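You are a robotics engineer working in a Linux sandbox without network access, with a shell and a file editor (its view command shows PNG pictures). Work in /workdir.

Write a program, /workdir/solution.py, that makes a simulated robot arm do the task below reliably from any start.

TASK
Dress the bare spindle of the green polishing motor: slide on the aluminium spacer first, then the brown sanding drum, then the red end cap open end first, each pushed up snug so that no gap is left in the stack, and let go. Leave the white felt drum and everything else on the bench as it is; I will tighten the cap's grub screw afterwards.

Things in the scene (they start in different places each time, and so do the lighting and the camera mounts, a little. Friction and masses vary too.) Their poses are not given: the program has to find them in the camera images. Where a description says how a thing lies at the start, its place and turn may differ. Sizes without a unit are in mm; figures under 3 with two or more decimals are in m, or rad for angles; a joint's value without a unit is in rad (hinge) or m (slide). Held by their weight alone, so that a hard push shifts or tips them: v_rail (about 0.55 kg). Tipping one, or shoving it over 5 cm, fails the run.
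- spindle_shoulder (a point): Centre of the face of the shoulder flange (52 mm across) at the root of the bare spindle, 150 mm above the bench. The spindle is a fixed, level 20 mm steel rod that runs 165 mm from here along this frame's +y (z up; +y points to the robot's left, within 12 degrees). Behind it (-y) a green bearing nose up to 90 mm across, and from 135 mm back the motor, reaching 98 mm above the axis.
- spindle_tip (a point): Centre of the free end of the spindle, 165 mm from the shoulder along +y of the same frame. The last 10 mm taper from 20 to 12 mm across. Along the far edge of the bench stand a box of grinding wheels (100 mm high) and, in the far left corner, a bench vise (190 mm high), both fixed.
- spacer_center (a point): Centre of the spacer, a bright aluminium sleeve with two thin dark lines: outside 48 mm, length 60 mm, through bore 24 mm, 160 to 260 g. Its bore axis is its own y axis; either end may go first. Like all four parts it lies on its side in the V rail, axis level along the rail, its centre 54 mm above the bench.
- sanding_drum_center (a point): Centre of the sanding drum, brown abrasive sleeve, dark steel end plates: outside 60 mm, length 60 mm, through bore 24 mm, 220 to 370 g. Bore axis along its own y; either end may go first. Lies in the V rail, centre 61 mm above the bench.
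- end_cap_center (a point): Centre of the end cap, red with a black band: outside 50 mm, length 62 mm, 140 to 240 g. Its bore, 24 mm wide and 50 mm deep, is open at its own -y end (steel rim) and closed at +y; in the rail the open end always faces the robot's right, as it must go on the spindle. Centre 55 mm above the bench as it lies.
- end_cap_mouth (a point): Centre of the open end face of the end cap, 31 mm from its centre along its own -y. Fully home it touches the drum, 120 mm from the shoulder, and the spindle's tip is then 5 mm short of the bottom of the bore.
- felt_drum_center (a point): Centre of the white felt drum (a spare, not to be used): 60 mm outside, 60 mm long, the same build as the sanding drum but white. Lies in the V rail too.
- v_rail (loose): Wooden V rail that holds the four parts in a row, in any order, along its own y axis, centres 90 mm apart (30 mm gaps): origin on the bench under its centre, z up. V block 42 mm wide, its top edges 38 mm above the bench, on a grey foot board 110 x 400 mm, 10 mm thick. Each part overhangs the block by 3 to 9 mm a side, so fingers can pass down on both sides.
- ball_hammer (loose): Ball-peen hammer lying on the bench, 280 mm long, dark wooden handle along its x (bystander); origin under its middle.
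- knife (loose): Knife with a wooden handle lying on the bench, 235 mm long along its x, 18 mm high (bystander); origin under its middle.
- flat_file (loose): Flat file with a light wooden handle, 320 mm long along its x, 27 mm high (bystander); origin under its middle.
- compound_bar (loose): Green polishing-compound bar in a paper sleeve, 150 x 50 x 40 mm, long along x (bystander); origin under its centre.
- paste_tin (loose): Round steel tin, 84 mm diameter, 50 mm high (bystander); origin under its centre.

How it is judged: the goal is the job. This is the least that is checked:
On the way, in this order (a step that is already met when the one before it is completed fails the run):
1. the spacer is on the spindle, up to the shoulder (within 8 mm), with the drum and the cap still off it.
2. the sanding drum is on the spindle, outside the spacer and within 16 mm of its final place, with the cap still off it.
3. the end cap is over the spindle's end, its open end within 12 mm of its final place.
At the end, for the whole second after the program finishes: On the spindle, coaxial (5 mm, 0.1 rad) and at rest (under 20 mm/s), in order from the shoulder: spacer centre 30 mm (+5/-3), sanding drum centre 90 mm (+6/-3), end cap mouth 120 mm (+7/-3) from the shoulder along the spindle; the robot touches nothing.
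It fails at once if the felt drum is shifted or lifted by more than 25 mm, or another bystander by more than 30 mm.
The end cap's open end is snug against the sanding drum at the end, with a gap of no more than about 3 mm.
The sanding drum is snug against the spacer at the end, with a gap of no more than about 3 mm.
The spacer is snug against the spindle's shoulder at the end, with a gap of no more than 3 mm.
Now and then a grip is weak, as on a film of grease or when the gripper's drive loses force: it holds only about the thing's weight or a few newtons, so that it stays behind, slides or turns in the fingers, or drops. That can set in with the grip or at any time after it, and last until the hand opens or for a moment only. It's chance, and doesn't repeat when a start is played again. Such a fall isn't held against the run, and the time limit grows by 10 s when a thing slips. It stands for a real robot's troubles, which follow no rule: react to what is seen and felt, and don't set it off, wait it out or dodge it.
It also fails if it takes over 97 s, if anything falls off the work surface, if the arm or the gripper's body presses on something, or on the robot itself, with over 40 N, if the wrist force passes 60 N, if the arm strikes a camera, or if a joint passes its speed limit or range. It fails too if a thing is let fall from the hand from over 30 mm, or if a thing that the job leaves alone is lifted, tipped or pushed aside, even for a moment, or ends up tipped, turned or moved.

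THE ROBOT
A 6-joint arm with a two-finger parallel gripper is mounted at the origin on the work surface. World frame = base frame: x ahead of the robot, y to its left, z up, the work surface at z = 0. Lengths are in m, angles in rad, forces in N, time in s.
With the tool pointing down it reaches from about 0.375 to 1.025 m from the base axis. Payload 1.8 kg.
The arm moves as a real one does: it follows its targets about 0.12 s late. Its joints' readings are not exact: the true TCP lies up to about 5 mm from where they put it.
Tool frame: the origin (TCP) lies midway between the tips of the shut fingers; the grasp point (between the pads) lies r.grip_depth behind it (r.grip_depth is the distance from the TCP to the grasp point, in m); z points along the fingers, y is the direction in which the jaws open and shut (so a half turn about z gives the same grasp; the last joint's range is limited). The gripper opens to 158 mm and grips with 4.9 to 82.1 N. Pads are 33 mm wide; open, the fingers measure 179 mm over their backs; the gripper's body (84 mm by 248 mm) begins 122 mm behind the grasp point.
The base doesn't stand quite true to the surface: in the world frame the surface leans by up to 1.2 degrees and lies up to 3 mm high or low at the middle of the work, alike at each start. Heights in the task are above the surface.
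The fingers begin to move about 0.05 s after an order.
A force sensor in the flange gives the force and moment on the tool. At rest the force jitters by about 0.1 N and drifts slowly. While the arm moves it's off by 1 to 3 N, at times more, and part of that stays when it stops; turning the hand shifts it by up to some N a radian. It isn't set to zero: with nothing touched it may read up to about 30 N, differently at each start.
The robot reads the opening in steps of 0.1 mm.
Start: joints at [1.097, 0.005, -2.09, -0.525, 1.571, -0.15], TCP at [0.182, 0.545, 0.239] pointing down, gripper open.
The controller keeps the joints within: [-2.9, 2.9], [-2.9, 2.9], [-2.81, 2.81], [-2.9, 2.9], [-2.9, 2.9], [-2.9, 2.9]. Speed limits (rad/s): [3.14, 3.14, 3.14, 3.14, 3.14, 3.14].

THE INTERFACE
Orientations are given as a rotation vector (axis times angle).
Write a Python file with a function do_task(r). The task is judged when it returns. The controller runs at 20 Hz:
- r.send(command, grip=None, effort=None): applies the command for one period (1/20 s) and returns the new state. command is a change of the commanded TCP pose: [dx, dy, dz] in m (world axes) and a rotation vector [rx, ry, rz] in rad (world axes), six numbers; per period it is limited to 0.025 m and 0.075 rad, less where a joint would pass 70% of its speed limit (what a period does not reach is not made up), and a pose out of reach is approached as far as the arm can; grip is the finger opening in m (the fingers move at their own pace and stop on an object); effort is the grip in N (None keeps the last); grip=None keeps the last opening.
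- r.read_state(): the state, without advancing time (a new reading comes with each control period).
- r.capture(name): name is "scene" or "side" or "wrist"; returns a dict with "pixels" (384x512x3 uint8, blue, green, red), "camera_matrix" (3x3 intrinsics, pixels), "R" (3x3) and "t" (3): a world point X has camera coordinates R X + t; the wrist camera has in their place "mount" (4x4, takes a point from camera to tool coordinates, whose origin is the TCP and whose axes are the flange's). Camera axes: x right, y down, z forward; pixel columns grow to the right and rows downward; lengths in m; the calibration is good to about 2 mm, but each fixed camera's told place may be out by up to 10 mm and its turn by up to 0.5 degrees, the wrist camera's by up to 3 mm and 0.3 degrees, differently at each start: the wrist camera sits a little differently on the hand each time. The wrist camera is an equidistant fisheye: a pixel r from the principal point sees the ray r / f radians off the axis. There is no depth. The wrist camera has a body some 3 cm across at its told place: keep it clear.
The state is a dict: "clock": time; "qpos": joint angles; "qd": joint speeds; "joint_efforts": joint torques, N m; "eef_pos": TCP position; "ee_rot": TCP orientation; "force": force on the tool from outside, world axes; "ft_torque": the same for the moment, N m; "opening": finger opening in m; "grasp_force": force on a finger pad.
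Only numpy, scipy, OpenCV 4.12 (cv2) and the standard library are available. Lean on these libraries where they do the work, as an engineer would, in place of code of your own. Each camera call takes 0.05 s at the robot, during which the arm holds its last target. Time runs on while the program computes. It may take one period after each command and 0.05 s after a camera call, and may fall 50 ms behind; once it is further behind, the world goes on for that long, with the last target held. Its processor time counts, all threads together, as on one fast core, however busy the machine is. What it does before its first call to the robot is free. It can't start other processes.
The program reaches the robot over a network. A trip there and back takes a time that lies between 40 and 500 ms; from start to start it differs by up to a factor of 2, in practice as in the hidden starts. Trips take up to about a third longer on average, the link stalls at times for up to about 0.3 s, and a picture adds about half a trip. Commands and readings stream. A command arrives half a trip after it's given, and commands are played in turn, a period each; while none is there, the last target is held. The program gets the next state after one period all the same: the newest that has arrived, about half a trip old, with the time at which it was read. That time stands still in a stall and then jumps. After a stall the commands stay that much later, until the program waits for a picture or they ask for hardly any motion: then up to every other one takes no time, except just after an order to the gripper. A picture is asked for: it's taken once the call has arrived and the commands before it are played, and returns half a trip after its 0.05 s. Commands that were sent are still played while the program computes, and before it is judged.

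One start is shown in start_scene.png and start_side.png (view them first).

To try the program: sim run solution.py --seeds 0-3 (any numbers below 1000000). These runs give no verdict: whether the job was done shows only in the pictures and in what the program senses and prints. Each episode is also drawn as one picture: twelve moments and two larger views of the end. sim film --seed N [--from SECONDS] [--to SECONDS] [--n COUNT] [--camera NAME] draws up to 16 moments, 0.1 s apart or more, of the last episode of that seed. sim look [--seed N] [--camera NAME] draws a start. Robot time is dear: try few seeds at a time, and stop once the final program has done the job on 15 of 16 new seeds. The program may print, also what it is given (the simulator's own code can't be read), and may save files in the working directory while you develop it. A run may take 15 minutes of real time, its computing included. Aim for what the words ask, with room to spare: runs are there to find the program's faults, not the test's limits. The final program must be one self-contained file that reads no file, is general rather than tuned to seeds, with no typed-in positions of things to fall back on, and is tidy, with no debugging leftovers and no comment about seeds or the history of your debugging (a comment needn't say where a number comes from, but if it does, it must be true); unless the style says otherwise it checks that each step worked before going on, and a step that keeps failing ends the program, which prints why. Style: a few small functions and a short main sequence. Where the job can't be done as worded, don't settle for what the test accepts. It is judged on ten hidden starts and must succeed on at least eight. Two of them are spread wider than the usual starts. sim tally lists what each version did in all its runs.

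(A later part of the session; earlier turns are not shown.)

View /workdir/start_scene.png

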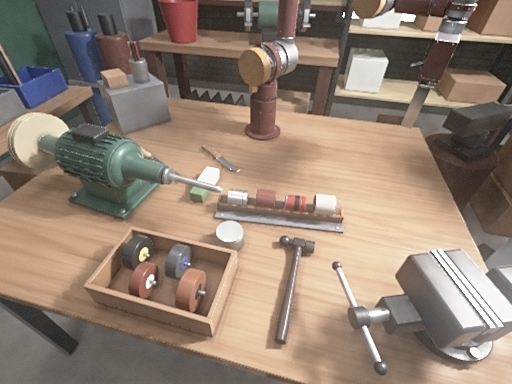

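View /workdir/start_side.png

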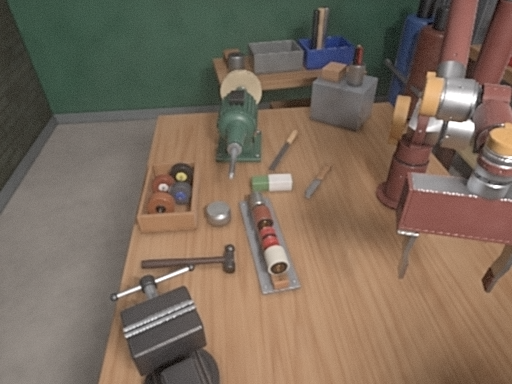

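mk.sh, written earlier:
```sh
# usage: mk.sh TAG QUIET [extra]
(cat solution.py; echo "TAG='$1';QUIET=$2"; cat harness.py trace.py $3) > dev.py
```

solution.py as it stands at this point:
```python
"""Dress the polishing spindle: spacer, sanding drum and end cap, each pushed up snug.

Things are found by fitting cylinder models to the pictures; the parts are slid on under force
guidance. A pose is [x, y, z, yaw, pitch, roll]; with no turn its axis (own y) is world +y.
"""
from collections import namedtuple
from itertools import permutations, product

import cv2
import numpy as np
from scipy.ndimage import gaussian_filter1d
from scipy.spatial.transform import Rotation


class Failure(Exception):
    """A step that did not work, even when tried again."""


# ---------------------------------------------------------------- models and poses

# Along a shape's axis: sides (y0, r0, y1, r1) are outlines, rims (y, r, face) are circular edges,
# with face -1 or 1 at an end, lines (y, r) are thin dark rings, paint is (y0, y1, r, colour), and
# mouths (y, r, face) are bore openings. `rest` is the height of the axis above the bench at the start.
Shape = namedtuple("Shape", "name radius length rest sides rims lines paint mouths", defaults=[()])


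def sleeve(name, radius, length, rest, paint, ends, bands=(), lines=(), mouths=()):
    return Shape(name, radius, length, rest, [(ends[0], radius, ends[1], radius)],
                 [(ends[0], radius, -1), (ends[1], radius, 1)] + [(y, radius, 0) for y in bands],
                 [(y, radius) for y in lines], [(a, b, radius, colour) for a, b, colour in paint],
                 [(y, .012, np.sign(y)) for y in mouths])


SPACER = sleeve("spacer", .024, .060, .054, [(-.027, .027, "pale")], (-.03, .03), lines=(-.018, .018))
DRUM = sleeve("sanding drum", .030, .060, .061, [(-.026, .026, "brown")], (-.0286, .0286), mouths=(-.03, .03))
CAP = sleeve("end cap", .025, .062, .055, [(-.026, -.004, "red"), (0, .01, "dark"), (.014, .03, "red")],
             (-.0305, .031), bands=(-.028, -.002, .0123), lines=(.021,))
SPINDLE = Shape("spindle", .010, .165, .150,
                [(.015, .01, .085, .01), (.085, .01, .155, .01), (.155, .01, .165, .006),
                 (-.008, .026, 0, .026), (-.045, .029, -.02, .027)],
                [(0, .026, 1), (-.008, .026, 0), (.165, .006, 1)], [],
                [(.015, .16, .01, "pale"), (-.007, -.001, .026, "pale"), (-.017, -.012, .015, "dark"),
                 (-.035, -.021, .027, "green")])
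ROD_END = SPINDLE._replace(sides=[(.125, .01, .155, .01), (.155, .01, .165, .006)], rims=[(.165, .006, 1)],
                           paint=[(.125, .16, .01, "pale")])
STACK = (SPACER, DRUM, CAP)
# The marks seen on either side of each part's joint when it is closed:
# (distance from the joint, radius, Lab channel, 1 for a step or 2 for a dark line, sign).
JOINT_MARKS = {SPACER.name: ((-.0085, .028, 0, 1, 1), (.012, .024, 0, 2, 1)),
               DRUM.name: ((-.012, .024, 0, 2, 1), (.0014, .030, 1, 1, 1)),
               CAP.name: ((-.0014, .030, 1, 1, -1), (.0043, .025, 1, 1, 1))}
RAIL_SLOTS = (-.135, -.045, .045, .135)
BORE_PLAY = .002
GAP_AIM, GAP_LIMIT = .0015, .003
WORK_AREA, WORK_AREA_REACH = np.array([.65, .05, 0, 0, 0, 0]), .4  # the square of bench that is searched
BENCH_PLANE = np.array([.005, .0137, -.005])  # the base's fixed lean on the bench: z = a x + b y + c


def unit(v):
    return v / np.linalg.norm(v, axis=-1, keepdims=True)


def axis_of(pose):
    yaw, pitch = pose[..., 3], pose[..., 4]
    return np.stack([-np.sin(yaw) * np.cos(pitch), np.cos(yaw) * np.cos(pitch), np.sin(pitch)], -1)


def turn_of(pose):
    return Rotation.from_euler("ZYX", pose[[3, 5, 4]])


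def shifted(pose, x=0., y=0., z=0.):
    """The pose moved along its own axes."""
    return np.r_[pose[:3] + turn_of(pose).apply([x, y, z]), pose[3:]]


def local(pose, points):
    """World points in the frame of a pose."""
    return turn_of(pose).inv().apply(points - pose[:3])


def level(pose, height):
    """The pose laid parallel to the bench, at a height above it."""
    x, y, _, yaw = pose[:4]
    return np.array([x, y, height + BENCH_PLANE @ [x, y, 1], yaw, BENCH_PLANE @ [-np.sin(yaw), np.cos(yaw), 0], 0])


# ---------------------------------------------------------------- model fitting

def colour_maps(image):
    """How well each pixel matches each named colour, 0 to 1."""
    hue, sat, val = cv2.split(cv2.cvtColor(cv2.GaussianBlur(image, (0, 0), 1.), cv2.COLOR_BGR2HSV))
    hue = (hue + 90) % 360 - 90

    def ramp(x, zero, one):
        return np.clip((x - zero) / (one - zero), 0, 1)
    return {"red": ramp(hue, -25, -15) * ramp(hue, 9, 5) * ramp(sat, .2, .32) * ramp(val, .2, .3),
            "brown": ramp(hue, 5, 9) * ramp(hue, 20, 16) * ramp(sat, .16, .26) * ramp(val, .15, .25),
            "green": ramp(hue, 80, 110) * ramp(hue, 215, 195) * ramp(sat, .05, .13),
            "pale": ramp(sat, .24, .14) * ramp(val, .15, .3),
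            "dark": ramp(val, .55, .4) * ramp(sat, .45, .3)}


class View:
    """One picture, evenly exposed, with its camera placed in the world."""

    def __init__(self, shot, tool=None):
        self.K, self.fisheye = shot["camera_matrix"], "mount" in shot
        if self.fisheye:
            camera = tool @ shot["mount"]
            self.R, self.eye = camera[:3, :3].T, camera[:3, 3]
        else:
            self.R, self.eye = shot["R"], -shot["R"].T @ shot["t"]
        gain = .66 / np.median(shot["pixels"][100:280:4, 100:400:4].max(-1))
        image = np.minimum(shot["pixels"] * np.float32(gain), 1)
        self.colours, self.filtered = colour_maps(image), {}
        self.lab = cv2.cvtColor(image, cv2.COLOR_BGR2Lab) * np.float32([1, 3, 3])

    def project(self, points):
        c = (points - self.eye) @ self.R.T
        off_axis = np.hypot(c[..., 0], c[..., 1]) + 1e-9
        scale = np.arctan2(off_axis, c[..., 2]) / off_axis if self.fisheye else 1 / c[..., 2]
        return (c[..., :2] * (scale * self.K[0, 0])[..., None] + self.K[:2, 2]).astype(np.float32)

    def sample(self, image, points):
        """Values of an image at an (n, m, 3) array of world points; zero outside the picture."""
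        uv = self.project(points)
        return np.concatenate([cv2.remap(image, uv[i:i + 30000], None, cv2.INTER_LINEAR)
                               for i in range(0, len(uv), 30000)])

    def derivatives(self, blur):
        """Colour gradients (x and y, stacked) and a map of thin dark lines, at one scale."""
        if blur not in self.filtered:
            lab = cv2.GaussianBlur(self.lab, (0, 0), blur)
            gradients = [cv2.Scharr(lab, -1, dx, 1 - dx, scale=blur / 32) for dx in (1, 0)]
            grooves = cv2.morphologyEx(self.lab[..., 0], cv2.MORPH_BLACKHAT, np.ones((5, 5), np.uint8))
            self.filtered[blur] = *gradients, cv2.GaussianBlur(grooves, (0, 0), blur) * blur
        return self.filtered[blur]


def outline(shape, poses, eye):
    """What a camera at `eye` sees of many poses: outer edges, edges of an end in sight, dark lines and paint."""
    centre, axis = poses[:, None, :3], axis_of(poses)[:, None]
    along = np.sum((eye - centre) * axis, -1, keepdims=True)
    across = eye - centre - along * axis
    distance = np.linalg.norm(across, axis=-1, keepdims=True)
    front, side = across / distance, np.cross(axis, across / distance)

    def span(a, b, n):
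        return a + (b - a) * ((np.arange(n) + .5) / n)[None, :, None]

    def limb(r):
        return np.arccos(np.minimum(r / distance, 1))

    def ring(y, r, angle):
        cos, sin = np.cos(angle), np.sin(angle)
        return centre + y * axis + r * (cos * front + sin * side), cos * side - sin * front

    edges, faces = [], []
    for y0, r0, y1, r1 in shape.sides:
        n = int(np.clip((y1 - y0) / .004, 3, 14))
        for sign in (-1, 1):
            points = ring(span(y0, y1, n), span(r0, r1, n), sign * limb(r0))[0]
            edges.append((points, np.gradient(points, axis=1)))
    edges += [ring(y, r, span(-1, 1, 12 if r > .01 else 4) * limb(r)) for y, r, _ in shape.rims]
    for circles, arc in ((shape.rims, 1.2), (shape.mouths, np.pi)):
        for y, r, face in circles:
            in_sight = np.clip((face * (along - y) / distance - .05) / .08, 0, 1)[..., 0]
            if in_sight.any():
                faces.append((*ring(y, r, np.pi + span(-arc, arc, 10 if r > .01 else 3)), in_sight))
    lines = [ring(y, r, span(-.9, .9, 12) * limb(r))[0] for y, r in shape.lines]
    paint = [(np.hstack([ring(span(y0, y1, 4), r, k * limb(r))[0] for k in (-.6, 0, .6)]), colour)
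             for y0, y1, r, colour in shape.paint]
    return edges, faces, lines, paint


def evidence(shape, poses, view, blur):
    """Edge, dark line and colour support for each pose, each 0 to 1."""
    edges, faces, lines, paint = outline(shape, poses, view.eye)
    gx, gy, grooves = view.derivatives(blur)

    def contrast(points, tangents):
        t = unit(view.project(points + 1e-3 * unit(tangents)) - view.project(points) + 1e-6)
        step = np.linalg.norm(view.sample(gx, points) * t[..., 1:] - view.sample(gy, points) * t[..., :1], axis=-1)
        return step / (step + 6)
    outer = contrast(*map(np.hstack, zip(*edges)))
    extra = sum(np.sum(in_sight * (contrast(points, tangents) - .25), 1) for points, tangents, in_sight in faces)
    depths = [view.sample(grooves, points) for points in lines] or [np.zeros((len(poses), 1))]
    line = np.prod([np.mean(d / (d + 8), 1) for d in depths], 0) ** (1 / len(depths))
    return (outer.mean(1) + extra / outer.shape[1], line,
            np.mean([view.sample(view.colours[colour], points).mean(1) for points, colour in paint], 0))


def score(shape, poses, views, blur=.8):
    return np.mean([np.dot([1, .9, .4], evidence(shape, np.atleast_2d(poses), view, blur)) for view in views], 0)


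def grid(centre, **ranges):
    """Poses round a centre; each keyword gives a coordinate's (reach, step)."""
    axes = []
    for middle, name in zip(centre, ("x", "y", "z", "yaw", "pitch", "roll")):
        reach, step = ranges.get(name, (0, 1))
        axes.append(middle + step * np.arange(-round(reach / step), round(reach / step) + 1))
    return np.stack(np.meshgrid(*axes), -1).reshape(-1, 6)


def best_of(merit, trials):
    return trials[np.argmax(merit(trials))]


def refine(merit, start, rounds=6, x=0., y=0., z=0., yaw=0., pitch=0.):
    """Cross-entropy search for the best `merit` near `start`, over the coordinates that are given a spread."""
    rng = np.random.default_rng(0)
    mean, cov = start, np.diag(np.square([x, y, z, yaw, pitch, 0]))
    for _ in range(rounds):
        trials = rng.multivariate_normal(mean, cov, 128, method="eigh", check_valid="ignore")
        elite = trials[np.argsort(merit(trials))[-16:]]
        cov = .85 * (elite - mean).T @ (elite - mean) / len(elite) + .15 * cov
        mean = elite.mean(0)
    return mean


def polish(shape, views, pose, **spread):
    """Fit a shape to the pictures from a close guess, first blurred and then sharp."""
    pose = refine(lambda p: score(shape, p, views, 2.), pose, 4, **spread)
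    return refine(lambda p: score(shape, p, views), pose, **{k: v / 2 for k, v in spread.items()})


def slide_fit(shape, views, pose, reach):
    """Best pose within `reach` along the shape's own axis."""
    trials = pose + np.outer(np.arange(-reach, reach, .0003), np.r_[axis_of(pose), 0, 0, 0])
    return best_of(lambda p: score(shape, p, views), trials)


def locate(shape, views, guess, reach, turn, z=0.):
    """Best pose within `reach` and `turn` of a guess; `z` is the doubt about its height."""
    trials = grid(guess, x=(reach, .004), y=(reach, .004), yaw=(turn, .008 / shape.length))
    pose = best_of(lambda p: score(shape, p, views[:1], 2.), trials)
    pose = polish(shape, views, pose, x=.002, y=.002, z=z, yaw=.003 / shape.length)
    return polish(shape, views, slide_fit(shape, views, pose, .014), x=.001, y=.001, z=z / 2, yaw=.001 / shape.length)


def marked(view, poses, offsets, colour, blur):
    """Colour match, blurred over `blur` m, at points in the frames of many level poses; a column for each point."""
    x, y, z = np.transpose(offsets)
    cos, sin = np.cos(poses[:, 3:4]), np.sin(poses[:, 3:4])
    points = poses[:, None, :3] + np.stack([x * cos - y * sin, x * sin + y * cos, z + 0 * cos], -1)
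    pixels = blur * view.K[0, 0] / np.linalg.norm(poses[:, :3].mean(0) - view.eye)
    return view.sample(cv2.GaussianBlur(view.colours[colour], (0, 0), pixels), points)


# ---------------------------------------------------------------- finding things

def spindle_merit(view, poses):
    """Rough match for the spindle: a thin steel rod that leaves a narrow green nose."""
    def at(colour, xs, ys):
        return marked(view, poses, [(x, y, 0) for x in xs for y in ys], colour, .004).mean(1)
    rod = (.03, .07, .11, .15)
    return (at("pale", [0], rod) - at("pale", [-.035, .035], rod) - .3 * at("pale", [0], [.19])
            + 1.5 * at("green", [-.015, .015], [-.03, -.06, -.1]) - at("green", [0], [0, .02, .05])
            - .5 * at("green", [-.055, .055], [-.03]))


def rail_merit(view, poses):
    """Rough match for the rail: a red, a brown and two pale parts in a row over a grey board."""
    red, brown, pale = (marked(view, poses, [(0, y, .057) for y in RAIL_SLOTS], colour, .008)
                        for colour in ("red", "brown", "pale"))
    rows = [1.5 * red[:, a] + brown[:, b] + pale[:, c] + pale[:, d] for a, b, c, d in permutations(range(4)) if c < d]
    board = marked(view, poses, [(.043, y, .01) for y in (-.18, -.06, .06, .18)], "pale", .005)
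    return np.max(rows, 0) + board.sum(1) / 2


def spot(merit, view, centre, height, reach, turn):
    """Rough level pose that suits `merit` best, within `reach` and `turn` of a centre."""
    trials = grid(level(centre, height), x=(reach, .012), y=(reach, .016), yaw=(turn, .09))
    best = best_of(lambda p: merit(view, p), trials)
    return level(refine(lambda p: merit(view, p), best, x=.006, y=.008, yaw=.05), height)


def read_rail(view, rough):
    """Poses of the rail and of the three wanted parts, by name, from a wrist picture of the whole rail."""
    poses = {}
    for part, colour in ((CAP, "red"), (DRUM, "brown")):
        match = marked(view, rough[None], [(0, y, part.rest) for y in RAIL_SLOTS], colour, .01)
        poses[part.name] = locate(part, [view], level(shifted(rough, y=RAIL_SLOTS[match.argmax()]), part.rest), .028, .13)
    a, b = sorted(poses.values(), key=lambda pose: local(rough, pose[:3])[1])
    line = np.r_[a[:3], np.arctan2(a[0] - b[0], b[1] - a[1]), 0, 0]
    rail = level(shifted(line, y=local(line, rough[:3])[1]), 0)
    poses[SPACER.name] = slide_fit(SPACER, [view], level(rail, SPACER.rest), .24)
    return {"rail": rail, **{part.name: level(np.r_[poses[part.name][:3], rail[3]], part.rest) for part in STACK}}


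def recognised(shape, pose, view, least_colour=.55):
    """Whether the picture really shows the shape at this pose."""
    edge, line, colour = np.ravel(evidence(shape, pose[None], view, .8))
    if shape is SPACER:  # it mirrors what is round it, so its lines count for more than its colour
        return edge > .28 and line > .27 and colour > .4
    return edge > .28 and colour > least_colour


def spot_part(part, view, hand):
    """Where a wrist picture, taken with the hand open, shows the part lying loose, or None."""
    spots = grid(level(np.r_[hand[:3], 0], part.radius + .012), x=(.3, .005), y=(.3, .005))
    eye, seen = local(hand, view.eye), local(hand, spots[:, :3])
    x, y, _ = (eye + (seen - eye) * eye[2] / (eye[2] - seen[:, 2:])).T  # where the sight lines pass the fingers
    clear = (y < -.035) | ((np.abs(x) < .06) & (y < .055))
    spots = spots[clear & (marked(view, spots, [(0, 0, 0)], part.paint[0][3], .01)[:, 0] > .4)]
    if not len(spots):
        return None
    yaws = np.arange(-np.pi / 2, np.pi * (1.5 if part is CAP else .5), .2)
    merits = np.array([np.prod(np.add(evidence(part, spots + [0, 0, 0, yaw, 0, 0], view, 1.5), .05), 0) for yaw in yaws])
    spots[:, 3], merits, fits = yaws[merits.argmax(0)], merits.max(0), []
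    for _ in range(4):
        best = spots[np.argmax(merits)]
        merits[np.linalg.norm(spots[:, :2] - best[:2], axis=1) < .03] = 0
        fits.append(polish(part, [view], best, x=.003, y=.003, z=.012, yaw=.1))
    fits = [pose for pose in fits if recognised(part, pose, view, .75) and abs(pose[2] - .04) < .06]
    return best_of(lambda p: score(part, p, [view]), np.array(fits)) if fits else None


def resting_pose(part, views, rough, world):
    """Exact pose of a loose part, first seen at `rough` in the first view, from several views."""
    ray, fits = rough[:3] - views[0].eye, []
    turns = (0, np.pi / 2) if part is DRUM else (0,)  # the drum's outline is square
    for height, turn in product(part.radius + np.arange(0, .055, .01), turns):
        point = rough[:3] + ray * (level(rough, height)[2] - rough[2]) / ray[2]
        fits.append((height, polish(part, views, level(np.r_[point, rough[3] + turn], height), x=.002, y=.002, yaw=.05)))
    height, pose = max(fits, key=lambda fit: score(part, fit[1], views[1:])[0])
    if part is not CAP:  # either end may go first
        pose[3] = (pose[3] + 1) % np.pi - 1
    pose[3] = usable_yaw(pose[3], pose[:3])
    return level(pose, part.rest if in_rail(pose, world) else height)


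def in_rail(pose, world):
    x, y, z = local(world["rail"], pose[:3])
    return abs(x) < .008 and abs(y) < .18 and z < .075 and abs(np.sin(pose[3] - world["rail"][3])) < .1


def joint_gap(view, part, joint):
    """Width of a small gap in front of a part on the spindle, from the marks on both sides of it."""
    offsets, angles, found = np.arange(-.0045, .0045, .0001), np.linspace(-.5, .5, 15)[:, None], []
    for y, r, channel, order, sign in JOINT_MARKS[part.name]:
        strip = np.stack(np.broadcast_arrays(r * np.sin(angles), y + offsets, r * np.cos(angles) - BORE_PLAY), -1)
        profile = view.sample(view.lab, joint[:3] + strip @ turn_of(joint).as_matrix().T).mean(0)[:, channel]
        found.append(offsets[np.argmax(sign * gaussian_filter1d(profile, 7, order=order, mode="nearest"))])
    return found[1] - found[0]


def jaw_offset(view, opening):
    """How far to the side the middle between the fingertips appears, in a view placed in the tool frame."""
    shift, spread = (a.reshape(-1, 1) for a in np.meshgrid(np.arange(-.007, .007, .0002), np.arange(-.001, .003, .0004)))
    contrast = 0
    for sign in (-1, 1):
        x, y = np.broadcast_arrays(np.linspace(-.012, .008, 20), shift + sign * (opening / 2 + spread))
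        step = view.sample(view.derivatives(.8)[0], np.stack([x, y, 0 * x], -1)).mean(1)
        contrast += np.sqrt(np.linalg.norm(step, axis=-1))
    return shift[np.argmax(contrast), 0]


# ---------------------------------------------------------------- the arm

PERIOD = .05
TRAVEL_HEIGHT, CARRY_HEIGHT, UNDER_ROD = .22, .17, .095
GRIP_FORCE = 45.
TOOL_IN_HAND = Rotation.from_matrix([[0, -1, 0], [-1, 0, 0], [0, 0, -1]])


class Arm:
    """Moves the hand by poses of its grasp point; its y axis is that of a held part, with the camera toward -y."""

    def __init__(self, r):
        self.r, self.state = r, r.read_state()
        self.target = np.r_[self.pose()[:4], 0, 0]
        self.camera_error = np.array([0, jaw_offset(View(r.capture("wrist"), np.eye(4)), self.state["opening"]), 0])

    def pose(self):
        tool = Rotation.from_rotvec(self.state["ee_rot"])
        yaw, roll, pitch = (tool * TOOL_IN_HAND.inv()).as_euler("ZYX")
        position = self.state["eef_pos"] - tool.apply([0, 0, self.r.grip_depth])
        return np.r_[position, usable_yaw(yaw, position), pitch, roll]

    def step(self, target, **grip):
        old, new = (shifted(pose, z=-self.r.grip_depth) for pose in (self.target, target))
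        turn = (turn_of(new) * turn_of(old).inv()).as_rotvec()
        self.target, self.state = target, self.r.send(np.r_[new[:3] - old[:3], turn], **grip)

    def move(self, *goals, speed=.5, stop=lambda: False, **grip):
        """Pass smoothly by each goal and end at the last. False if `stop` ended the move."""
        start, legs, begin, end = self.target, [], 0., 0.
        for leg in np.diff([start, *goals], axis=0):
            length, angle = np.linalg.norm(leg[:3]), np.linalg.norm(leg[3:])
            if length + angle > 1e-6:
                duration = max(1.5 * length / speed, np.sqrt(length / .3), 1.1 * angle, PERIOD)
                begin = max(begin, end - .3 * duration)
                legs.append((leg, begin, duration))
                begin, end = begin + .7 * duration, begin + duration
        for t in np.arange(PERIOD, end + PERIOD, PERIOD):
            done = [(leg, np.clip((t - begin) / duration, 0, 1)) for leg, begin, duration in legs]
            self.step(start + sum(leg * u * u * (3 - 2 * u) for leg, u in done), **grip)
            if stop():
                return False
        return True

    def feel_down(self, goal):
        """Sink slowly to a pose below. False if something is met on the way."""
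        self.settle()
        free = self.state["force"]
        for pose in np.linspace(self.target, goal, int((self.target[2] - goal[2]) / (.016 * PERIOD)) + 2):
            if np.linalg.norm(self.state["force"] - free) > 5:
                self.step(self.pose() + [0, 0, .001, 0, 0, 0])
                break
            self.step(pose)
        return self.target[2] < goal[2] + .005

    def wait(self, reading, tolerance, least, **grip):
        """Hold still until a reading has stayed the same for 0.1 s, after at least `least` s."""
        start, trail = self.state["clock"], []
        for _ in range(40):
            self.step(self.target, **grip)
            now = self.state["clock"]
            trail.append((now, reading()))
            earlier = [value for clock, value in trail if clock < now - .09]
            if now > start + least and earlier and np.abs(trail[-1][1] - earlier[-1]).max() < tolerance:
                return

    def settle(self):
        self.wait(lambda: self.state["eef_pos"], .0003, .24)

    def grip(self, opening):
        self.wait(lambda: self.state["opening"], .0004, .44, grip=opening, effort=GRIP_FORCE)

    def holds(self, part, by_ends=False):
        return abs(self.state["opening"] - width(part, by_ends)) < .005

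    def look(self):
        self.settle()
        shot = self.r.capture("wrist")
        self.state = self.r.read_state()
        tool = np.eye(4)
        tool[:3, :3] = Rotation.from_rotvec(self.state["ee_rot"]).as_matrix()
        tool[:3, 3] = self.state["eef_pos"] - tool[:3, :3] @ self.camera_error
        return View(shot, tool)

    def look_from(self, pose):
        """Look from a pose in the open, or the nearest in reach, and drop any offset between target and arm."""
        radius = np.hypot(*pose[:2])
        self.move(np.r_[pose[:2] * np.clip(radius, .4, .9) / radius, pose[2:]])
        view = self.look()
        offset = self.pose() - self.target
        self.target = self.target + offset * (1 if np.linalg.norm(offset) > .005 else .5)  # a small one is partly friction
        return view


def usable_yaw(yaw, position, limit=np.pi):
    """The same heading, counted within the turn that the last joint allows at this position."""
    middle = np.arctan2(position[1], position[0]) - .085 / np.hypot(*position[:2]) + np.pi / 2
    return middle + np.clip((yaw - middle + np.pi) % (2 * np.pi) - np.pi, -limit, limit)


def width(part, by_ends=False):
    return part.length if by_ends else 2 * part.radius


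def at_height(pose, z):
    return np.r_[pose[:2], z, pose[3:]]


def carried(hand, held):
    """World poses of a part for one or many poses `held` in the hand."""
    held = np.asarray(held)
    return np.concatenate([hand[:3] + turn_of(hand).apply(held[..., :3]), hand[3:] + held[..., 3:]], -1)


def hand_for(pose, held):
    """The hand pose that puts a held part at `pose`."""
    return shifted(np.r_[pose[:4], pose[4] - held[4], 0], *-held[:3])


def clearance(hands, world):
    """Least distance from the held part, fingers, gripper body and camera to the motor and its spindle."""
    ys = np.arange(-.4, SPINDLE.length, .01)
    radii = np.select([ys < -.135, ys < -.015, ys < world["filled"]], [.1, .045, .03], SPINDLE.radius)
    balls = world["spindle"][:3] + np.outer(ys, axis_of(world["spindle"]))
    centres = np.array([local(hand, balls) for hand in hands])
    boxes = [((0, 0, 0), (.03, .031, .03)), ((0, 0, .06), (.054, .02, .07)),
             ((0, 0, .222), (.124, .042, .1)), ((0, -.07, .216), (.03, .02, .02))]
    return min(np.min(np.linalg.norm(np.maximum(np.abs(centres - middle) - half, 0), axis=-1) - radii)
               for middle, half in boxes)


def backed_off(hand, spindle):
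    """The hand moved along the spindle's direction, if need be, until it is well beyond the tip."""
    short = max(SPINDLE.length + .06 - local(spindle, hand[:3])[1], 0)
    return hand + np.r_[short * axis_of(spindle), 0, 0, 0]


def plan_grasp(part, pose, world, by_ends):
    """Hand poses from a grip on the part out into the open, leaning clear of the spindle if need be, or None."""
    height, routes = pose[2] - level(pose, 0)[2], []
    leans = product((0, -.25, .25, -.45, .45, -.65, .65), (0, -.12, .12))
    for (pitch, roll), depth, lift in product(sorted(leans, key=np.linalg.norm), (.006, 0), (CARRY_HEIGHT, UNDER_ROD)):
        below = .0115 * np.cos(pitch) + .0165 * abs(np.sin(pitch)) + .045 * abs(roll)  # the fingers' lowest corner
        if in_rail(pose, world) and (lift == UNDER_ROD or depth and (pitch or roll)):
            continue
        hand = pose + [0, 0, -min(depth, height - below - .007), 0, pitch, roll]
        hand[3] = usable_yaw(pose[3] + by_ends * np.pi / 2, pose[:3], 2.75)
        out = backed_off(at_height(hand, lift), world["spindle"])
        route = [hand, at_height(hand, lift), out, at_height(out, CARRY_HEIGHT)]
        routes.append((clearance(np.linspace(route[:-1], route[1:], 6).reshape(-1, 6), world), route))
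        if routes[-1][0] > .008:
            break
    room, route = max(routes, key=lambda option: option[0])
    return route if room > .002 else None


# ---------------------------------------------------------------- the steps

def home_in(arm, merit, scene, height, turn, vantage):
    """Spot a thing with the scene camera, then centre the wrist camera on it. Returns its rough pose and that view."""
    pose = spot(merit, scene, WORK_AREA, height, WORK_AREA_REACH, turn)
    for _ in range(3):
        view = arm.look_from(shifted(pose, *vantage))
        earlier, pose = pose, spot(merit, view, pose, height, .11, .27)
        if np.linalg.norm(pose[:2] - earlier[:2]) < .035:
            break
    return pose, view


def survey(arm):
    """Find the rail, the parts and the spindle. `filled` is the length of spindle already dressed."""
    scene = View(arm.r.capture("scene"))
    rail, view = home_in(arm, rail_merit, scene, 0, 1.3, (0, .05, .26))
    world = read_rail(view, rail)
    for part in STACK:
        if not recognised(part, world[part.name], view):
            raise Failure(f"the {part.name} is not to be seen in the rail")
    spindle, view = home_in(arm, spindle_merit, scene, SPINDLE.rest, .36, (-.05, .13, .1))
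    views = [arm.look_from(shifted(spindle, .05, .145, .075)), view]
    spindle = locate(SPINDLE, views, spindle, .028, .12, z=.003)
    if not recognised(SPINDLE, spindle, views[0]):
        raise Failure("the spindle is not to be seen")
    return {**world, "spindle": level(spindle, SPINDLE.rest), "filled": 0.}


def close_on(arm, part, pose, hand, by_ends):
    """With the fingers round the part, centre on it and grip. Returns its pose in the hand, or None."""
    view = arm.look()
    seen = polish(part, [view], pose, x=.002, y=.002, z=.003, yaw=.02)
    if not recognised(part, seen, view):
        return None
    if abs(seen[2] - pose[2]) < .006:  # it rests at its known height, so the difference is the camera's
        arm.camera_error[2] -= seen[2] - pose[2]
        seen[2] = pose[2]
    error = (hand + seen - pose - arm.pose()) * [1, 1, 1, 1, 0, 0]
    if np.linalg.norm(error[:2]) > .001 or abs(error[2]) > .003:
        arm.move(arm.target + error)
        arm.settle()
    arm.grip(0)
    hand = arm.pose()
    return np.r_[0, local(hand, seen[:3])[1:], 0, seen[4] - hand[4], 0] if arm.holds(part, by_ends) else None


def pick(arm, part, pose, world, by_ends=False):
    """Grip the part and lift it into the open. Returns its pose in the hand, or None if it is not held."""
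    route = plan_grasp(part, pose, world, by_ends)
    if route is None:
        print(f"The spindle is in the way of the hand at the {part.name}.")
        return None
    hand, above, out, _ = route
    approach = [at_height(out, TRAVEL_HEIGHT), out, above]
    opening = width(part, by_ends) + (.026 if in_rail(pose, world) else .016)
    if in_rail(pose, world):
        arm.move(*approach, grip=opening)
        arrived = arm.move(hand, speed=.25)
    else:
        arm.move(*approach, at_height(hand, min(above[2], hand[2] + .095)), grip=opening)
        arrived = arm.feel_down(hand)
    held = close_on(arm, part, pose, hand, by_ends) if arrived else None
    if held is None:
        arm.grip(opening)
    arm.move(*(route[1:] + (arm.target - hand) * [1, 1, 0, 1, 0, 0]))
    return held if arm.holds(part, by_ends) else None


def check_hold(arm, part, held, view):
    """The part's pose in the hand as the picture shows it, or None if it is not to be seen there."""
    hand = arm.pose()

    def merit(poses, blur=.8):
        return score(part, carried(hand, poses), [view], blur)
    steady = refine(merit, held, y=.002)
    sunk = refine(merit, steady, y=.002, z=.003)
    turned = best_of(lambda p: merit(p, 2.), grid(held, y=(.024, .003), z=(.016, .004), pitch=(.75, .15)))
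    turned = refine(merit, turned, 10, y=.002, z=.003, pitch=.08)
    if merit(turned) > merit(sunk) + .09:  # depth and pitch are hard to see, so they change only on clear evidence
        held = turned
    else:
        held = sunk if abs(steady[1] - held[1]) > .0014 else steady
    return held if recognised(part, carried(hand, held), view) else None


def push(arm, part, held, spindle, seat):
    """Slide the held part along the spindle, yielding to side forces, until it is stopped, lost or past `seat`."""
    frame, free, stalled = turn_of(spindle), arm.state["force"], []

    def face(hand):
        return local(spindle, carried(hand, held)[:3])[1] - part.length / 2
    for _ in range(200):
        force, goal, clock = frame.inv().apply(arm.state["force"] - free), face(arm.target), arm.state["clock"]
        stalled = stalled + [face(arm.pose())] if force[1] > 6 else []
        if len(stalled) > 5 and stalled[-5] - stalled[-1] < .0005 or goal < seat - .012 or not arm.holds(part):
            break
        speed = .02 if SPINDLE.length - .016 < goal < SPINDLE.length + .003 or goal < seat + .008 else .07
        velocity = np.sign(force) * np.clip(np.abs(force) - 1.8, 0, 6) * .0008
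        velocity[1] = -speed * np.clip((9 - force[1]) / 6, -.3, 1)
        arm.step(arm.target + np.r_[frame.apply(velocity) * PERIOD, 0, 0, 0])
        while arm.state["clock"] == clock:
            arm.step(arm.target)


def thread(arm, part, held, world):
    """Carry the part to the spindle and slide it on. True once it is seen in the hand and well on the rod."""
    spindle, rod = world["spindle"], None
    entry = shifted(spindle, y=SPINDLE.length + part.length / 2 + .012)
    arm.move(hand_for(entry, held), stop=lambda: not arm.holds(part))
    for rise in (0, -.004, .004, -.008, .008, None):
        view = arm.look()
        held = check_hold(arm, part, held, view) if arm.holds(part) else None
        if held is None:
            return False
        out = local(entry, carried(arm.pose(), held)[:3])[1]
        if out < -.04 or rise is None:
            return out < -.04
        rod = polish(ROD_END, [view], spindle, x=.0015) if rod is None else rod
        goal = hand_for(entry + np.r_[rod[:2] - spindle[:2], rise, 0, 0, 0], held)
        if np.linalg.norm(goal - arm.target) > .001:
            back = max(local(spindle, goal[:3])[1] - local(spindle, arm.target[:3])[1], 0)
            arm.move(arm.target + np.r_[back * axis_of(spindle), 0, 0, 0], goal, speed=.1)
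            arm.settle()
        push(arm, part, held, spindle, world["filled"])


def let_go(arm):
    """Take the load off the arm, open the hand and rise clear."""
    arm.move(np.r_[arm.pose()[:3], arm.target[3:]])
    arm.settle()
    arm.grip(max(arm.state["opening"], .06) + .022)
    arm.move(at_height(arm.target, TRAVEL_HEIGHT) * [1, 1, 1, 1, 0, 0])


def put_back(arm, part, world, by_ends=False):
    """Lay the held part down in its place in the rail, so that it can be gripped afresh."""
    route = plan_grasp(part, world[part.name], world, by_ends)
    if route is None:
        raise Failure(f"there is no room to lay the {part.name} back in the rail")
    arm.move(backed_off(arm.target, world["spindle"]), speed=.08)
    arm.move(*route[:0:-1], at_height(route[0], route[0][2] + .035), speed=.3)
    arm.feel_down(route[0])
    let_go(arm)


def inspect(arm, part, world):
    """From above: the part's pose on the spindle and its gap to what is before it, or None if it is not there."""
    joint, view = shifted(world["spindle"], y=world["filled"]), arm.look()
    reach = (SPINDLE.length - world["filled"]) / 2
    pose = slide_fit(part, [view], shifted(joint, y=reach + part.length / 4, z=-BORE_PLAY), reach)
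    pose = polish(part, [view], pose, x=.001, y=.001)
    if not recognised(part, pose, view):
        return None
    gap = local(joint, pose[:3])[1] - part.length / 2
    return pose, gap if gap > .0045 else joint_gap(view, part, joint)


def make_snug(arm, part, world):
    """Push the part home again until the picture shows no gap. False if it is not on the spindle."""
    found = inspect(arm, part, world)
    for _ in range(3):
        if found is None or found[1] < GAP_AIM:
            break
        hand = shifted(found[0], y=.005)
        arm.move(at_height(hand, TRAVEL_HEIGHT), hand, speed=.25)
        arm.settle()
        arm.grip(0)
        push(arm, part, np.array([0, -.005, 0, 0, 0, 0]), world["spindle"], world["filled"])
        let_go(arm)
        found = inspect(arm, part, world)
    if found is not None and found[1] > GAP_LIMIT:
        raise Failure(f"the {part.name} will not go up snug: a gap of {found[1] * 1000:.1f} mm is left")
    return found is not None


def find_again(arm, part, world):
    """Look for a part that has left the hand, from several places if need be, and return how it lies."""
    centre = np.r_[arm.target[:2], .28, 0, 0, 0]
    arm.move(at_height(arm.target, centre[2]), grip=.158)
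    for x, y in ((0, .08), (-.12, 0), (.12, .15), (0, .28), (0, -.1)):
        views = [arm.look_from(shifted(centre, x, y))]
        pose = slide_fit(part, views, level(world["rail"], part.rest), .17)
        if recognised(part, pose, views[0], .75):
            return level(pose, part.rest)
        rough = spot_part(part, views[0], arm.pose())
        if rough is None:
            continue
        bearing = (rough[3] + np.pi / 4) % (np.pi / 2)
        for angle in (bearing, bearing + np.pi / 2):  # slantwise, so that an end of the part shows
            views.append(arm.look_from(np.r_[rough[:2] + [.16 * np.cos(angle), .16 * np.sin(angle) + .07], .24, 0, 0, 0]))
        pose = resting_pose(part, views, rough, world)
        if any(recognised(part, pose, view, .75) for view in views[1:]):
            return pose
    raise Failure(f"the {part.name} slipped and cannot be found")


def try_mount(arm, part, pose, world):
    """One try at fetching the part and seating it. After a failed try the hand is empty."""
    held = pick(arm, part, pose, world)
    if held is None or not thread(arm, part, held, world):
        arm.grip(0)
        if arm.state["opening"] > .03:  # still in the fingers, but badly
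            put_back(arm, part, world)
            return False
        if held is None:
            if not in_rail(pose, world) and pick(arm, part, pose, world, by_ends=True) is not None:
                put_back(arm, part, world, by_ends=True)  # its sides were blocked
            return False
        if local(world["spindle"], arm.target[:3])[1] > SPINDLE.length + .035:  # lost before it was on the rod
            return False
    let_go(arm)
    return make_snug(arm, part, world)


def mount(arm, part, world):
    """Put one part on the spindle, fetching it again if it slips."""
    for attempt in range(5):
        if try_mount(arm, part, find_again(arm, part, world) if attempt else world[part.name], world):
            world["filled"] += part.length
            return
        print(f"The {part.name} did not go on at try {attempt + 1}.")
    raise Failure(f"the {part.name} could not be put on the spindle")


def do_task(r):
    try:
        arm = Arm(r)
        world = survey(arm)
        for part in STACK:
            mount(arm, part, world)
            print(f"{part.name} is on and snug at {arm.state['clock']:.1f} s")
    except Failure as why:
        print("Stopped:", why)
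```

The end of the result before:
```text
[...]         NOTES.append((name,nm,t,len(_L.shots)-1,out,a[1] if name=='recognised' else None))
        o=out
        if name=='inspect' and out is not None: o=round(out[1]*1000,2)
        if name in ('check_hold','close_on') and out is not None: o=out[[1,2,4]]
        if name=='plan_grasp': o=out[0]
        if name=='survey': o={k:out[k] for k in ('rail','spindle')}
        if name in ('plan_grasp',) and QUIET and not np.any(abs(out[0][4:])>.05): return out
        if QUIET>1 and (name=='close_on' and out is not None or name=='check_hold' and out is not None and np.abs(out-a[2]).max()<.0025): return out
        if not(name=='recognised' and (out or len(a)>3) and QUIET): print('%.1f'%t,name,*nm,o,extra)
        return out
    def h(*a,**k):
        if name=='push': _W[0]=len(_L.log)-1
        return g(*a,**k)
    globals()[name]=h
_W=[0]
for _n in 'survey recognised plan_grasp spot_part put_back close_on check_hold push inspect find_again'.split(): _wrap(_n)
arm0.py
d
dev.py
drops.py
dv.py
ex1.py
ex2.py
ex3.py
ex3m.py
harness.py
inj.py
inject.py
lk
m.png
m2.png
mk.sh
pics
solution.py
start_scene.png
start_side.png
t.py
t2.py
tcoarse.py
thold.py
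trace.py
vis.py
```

```bash
cd /workdir && cp solution.py d/solution_v11.py && python3 - <<'E'
s=open('solution.py').read()
def rep(a,b):
    global s
    assert s.count(a)==1,a
    s=s.replace(a,b)
rep("# the base's fixed lean on the bench: z = a x + b y + c","# the base's fixed lean, as measured: the bench is at z = a x + b y + c")
rep("Colour gradients (x and y, stacked) and","Colour gradients along x and y, and")
rep("np.clip(radius, .4, .9) / radius","np.clip(radius, *LOOK_RANGE) / radius")
rep("GRIP_FORCE = 45.\n","GRIP_FORCE = 45.\nLOOK_RANGE = .4, .85  # distance from the base axis\nWRIST_OFFSET = .085  # of the hand, sideways from the plane of the arm\n"
"# (middle, half size) in the hand's frame: held part, fingers, gripper body and camera.\n"
"HAND_BOXES = (((0, 0, 0), (.03, .031, .03)), ((0, 0, .06), (.054, .02, .07)),\n"
"              ((0, 0, .222), (.124, .042, .1)), ((0, -.07, .216), (.03, .02, .02)))\n")
rep("- .085 / np.hypot","- WRIST_OFFSET / np.hypot")
rep("""    boxes = [((0, 0, 0), (.03, .031, .03)), ((0, 0, .06), (.054, .02, .07)),
             ((0, 0, .222), (.124, .042, .1)), ((0, -.07, .216), (.03, .02, .02))]
""","")
rep("for middle, half in boxes)","for middle, half in HAND_BOXES)")
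rep("Least distance from the held part, fingers, gripper body and camera to the motor and its spindle.","Least distance from the hand, at any of its poses, to the motor and its spindle.")
rep('''"""Pass smoothly by each goal and end at the last. False if `stop` ended the move."""''','''"""Pass smoothly by each goal and end at the last, unless `stop` ends the move first."""''')
rep("""            if stop():
                return False
        return True
""","""            if stop():
                break
""")
rep("""        arrived = arm.move(hand, speed=.25)
""","""        arm.move(hand, speed=.25)
        arrived = True
""")
rep("""    for rise in (0, -.004, .004, -.008, .008, None):
""","""    for rise in (0, -.004, .004, -.008, .008, None):  # heights to try if it misses the tip; None only checks the last
""")
rep('''"""Push the part home again until the picture shows no gap. False if it is not on the spindle."""''','''"""Push the part home again until the picture shows no gap. False if it is not on the spindle."""''')
rep("""    if found is not None and found[1] > GAP_LIMIT:
        raise Failure(f"the {part.name} will not go up snug: a gap of {found[1] * 1000:.1f} mm is left")
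    return found is not None
""","""    if found is None:
        return False
    if found[1] > GAP_LIMIT:
        raise Failure(f"the {part.name} will not go up snug: a gap of {found[1] * 1000:.1f} mm is left")
    print(f"The {part.name} is on at {arm.state['clock']:.1f} s; gap seen: {max(found[1], 0) * 1000:.1f} mm.")
    return True
""")
rep("""            print(f"{part.name} is on and snug at {arm.state['clock']:.1f} s")
""","")
rep("""        poses[part.name] = locate(part, [view], level(shifted(rough, y=RAIL_SLOTS[match.argmax()]), part.rest), .028, .13)
""","""        slot = level(shifted(rough, y=RAIL_SLOTS[match.argmax()]), part.rest)
        poses[part.name] = locate(part, [view], slot, .028, .13)
""")
rep("""    merits = np.array([np.prod(np.add(evidence(part, spots + [0, 0, 0, yaw, 0, 0], view, 1.5), .05), 0) for yaw in yaws])
""","""    merits = np.prod(np.add([evidence(part, spots + [0, 0, 0, yaw, 0, 0], view, 1.5) for yaw in yaws], .05), 1)
""")
rep("""        fits.append((height, polish(part, views, level(np.r_[point, rough[3] + turn], height), x=.002, y=.002, yaw=.05)))
""","""        guess = level(np.r_[point, rough[3] + turn], height)
        fits.append((height, polish(part, views, guess, x=.002, y=.002, yaw=.05)))
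""")
rep("""    shift, spread = (a.reshape(-1, 1) for a in np.meshgrid(np.arange(-.007, .007, .0002), np.arange(-.001, .003, .0004)))
""","""    trials = np.meshgrid(np.arange(-.007, .007, .0002), np.arange(-.001, .003, .0004))
    shift, spread = (a.reshape(-1, 1) for a in trials)
""")
rep("""        self.target = self.target + offset * (1 if np.linalg.norm(offset) > .005 else .5)  # a small one is partly friction
""","""        share = 1 if np.linalg.norm(offset) > .005 else .5  # a small offset is partly friction
        self.target = self.target + share * offset
""")
rep("""            views.append(arm.look_from(np.r_[rough[:2] + [.16 * np.cos(angle), .16 * np.sin(angle) + .07], .24, 0, 0, 0]))
""","""            aside = [.16 * np.cos(angle), .16 * np.sin(angle) + .07]
            views.append(arm.look_from(np.r_[rough[:2] + aside, .24, 0, 0, 0]))
""")
open('solution.py','w').write(s)
E
awk 'length>120{print FILENAME": "FNR": "length}' solution.py; python3 -c "import solution"; sim run --help; sh mk.sh F 2; sim run dev.py --seeds 138
```

```text
usage: sim run [-h] [--seeds SEEDS] [--film] program

positional arguments:
  program

options:
  -h, --help     show this help message and exit
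  --seeds SEEDS
  --film
seed 138: ran (45.63 s, 1.65 s of it while the program computed)
  peaks (forces smoothed over 0.04 s; joint_speed as a share of its limit): {'wrist_N': 12.27, 'joint_speed': 0.29}
  printed:
    7.5 survey {'rail': array([ 0.5856,  0.1402, -0.0002, -0.2599,  0.0145,  0.    ]), 'spindle': array([ 0.6022, -0.0956,  0.1467, -0.1686,  0.0143,  0.    ])} 
    17.2 push spacer None ('maxF', array([ 4. , 12.4,  1.7]), 'part', array([-0.0009,  0.0305,  0.    ]))
    19.9 inspect spacer 0.4 
    The spacer is on at 20.1 s; gap seen: 0.4 mm.
    30.1 push sanding drum None ('maxF', array([ 1.5, 11.9,  1. ]), 'part', array([-0.0012,  0.0909,  0.0006]))
    32.5 inspect sanding drum 0.5 
    The sanding drum is on at 32.7 s; gap seen: 0.5 mm.
    no plan
    The spindle is in the way of the hand at the end cap.
    The end cap did not go on at try 1.
    35.0 find_again end cap [ 0.5464 -0.0069  0.0526 -0.2599  0.0145  0.    ] 
    no plan
    The spindle is in the way of the hand at the end cap.
    The end cap did not go on at try 2.
    37.1 find_again end cap [ 0.5462 -0.0078  0.0526 -0.2599  0.0145  0.    ] 
    no plan
    The spindle is in the way of the hand at the end cap.
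    The end cap did not go on at try 3.
    39.2 find_again end cap [ 0.546  -0.0084  0.0526 -0.2599  0.0145  0.    ] 
    no plan
    The spindle is in the way of the hand at the end cap.
    The end cap did not go on at try 4.
    41.3 spot_part end cap None 
    43.0 find_again end cap [ 0.546  -0.0087  0.0526 -0.2599  0.0145  0.    ] 
    no plan
    The spindle is in the way of the hand at the end cap.
    The end cap did not go on at try 5.
    Stopped: the end cap could not be put on the spindle
    log 1455
seed 138 drawn, picture: /workdir/pics/film_46_138.png
1 run
```

View /workdir/pics/film_46_138.png

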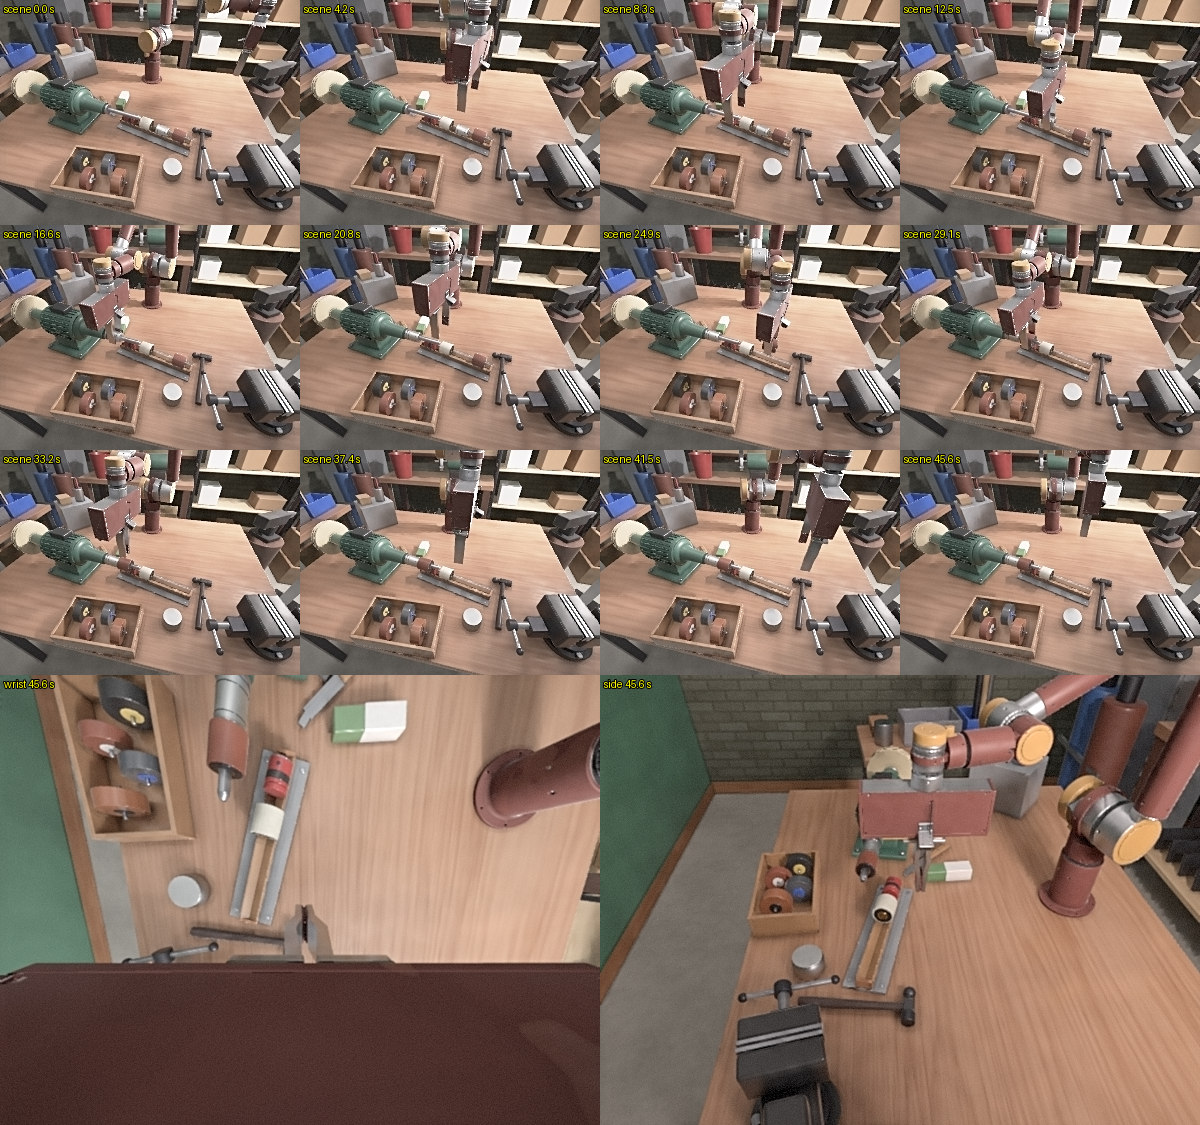

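```bash
cd /workdir && python3 - <<'E'
s=open('solution.py').read()
def rep(a,b):
    global s
    assert s.count(a)==1,a
    s=s.replace(a,b)
rep('''def at_height(pose, z):
    return np.r_[pose[:2], z, pose[3:]]
''','''def at_height(pose, z):
    """The hand raised or lowered to a height, along the slant that its roll gives it."""
    aside = (z - pose[2]) * np.tan(pose[5])
    return np.r_[pose[:2] + aside * np.array([np.cos(pose[3]), np.sin(pose[3])]), z, pose[3:]]
''')
a=s.index('    height, routes = pose[2] - level(pose, 0)[2], []')
b=s.index('        out = backed_off(at_height(hand, lift), world["spindle"])')
s=s[:a]+'''    height, routes, railed = pose[2] - level(pose, 0)[2], [], in_rail(pose, world)
    leans = sorted(product((0, -.25, .25, -.45, .45, -.65, .65), (0, -.12, .12, -.24, .24)), key=np.linalg.norm)
    for (pitch, roll), depth, lift in product(leans, (.006, 0), (CARRY_HEIGHT, UNDER_ROD)):
        if railed and (lift == UNDER_ROD or depth and (pitch or roll)):
            continue
        below = .0115 * np.cos(pitch) + .0165 * abs(np.sin(pitch)) + .045 * abs(roll)  # the fingers' lowest corner
        depth = min(depth - .016 * abs(roll) * railed, height - below - .007)  # keep off the V block and the bench
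        hand = np.r_[pose[:3], usable_yaw(pose[3] + by_ends * np.pi / 2, pose[:3], 2.75), pose[4] + pitch, roll]
        hand = at_height(hand, pose[2] - depth)
'''+s[b:]
open('solution.py','w').write(s)
E
grep -n "at_height" solution.py
cat > t3.py <<'E'
import numpy as np, time
from solution import *
np.set_printoptions(precision=3,suppress=True)
sp=np.array([ 0.6022, -0.0956,  0.1467, -0.1686,  0.0143,  0.])
for part,filled in ((SPACER,0),(DRUM,.06),(CAP,.12)):
  for x in (-.09,-.07,-.06,-.04,0,.07):
    row=[]
    for y in (.03,.077,.12,.16,.2):
        p=shifted(sp,x,y); p[3]=-.26; p=level(p,part.rest)
        w={'spindle':sp,'filled':filled,'rail':level(shifted(p,y=.135),0)}
        t=time.process_time(); r=plan_grasp(part,p,w,False); t=time.process_time()-t
        row.append('   ----none----   ' if r is None else '%5.2f %5.2f c%4.1f  '%(r[0][4],r[0][5],1000*clearance(np.linspace(r[:-1],r[1:],12).reshape(-1,6),w)))
    print(part.name[:6],'%5.2f'%x,*row,'%.2fs'%t)
E
python3 t3.py
```

```text
473:def at_height(pose, z):
516:        hand = at_height(hand, pose[2] - depth)
517:        out = backed_off(at_height(hand, lift), world["spindle"])
518:        route = [hand, at_height(hand, lift), out, at_height(out, CARRY_HEIGHT)]
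580:    approach = [at_height(out, TRAVEL_HEIGHT), out, above]
587:        arm.move(*approach, at_height(hand, min(above[2], hand[2] + .095)), grip=opening)
659:    arm.move(at_height(arm.target, TRAVEL_HEIGHT) * [1, 1, 1, 1, 0, 0])
668:    arm.move(*route[:0:-1], at_height(route[0], route[0][2] + .035), speed=.3)
692:        arm.move(at_height(hand, TRAVEL_HEIGHT), hand, speed=.25)
709:    arm.move(at_height(arm.target, centre[2]), grip=.158)
spacer -0.09  0.01 -0.24 c10.0    0.01 -0.12 c15.5    0.01  0.00 c 9.9    0.01  0.00 c 9.9    0.01  0.00 c 9.9   0.00s
spacer -0.07    ----none----     0.01 -0.12 c15.4    0.01 -0.12 c15.7    0.01 -0.12 c16.7    0.01  0.00 c 9.9   0.00s
spacer -0.06    ----none----     0.01 -0.24 c15.8    0.01 -0.24 c15.7    0.01 -0.24 c16.9    0.01 -0.12 c14.2   0.01s
spacer -0.04    ----none----       ----none----       ----none----       ----none----     0.01 -0.24 c 8.6   0.02s
spacer  0.00    ----none----       ----none----       ----none----       ----none----       ----none----    0.14s
spacer  0.07  0.01  0.24 c 2.4    0.01  0.12 c15.2    0.01  0.12 c15.3    0.01  0.12 c15.3    0.01  0.00 c10.3   0.00s
sandin -0.09  0.01 -0.24 c16.8    0.01 -0.12 c16.5    0.01 -0.12 c20.4    0.01  0.00 c16.9    0.01  0.00 c16.9   0.01s
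sandin -0.07    ----none----    -0.24 -0.24 c 7.2    0.01 -0.12 c14.9    0.01 -0.12 c15.9    0.01  0.00 c12.8   0.00s
sandin -0.06    ----none----       ----none----     0.01 -0.24 c14.1    0.01 -0.24 c15.2    0.01 -0.12 c13.6   0.01s
sandin -0.04    ----none----       ----none----       ----none----       ----none----    -0.24 -0.24 c 7.3   0.05s
sandin  0.00    ----none----       ----none----       ----none----       ----none----       ----none----    0.16s
sandin  0.07    ----none----     0.01  0.24 c 4.6    0.01  0.12 c14.5    0.01  0.12 c14.5    0.01  0.00 c17.3   0.00s
end ca -0.09  0.01 -0.24 c10.9    0.01 -0.12 c 9.9    0.01 -0.12 c10.4    0.01 -0.12 c10.8    0.01  0.00 c10.9   0.00s
end ca -0.07    ----none----     0.01 -0.24 c 5.2   -0.64 -0.24 c 7.2    0.01 -0.12 c 8.2    0.01  0.00 c10.9   0.00s
end ca -0.06    ----none----       ----none----       ----none----     0.01 -0.24 c 8.7    0.01 -0.12 c14.1   0.01s
end ca -0.04    ----none----       ----none----       ----none----       ----none----     0.01 -0.24 c 8.5   0.02s
end ca  0.00    ----none----       ----none----       ----none----       ----none----       ----none----    0.09s
end ca  0.07  0.01  0.24 c 2.3   -0.24  0.24 c 4.7   -0.24  0.24 c 4.8    0.01  0.12 c 9.7    0.01  0.00 c11.3   0.00s
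```

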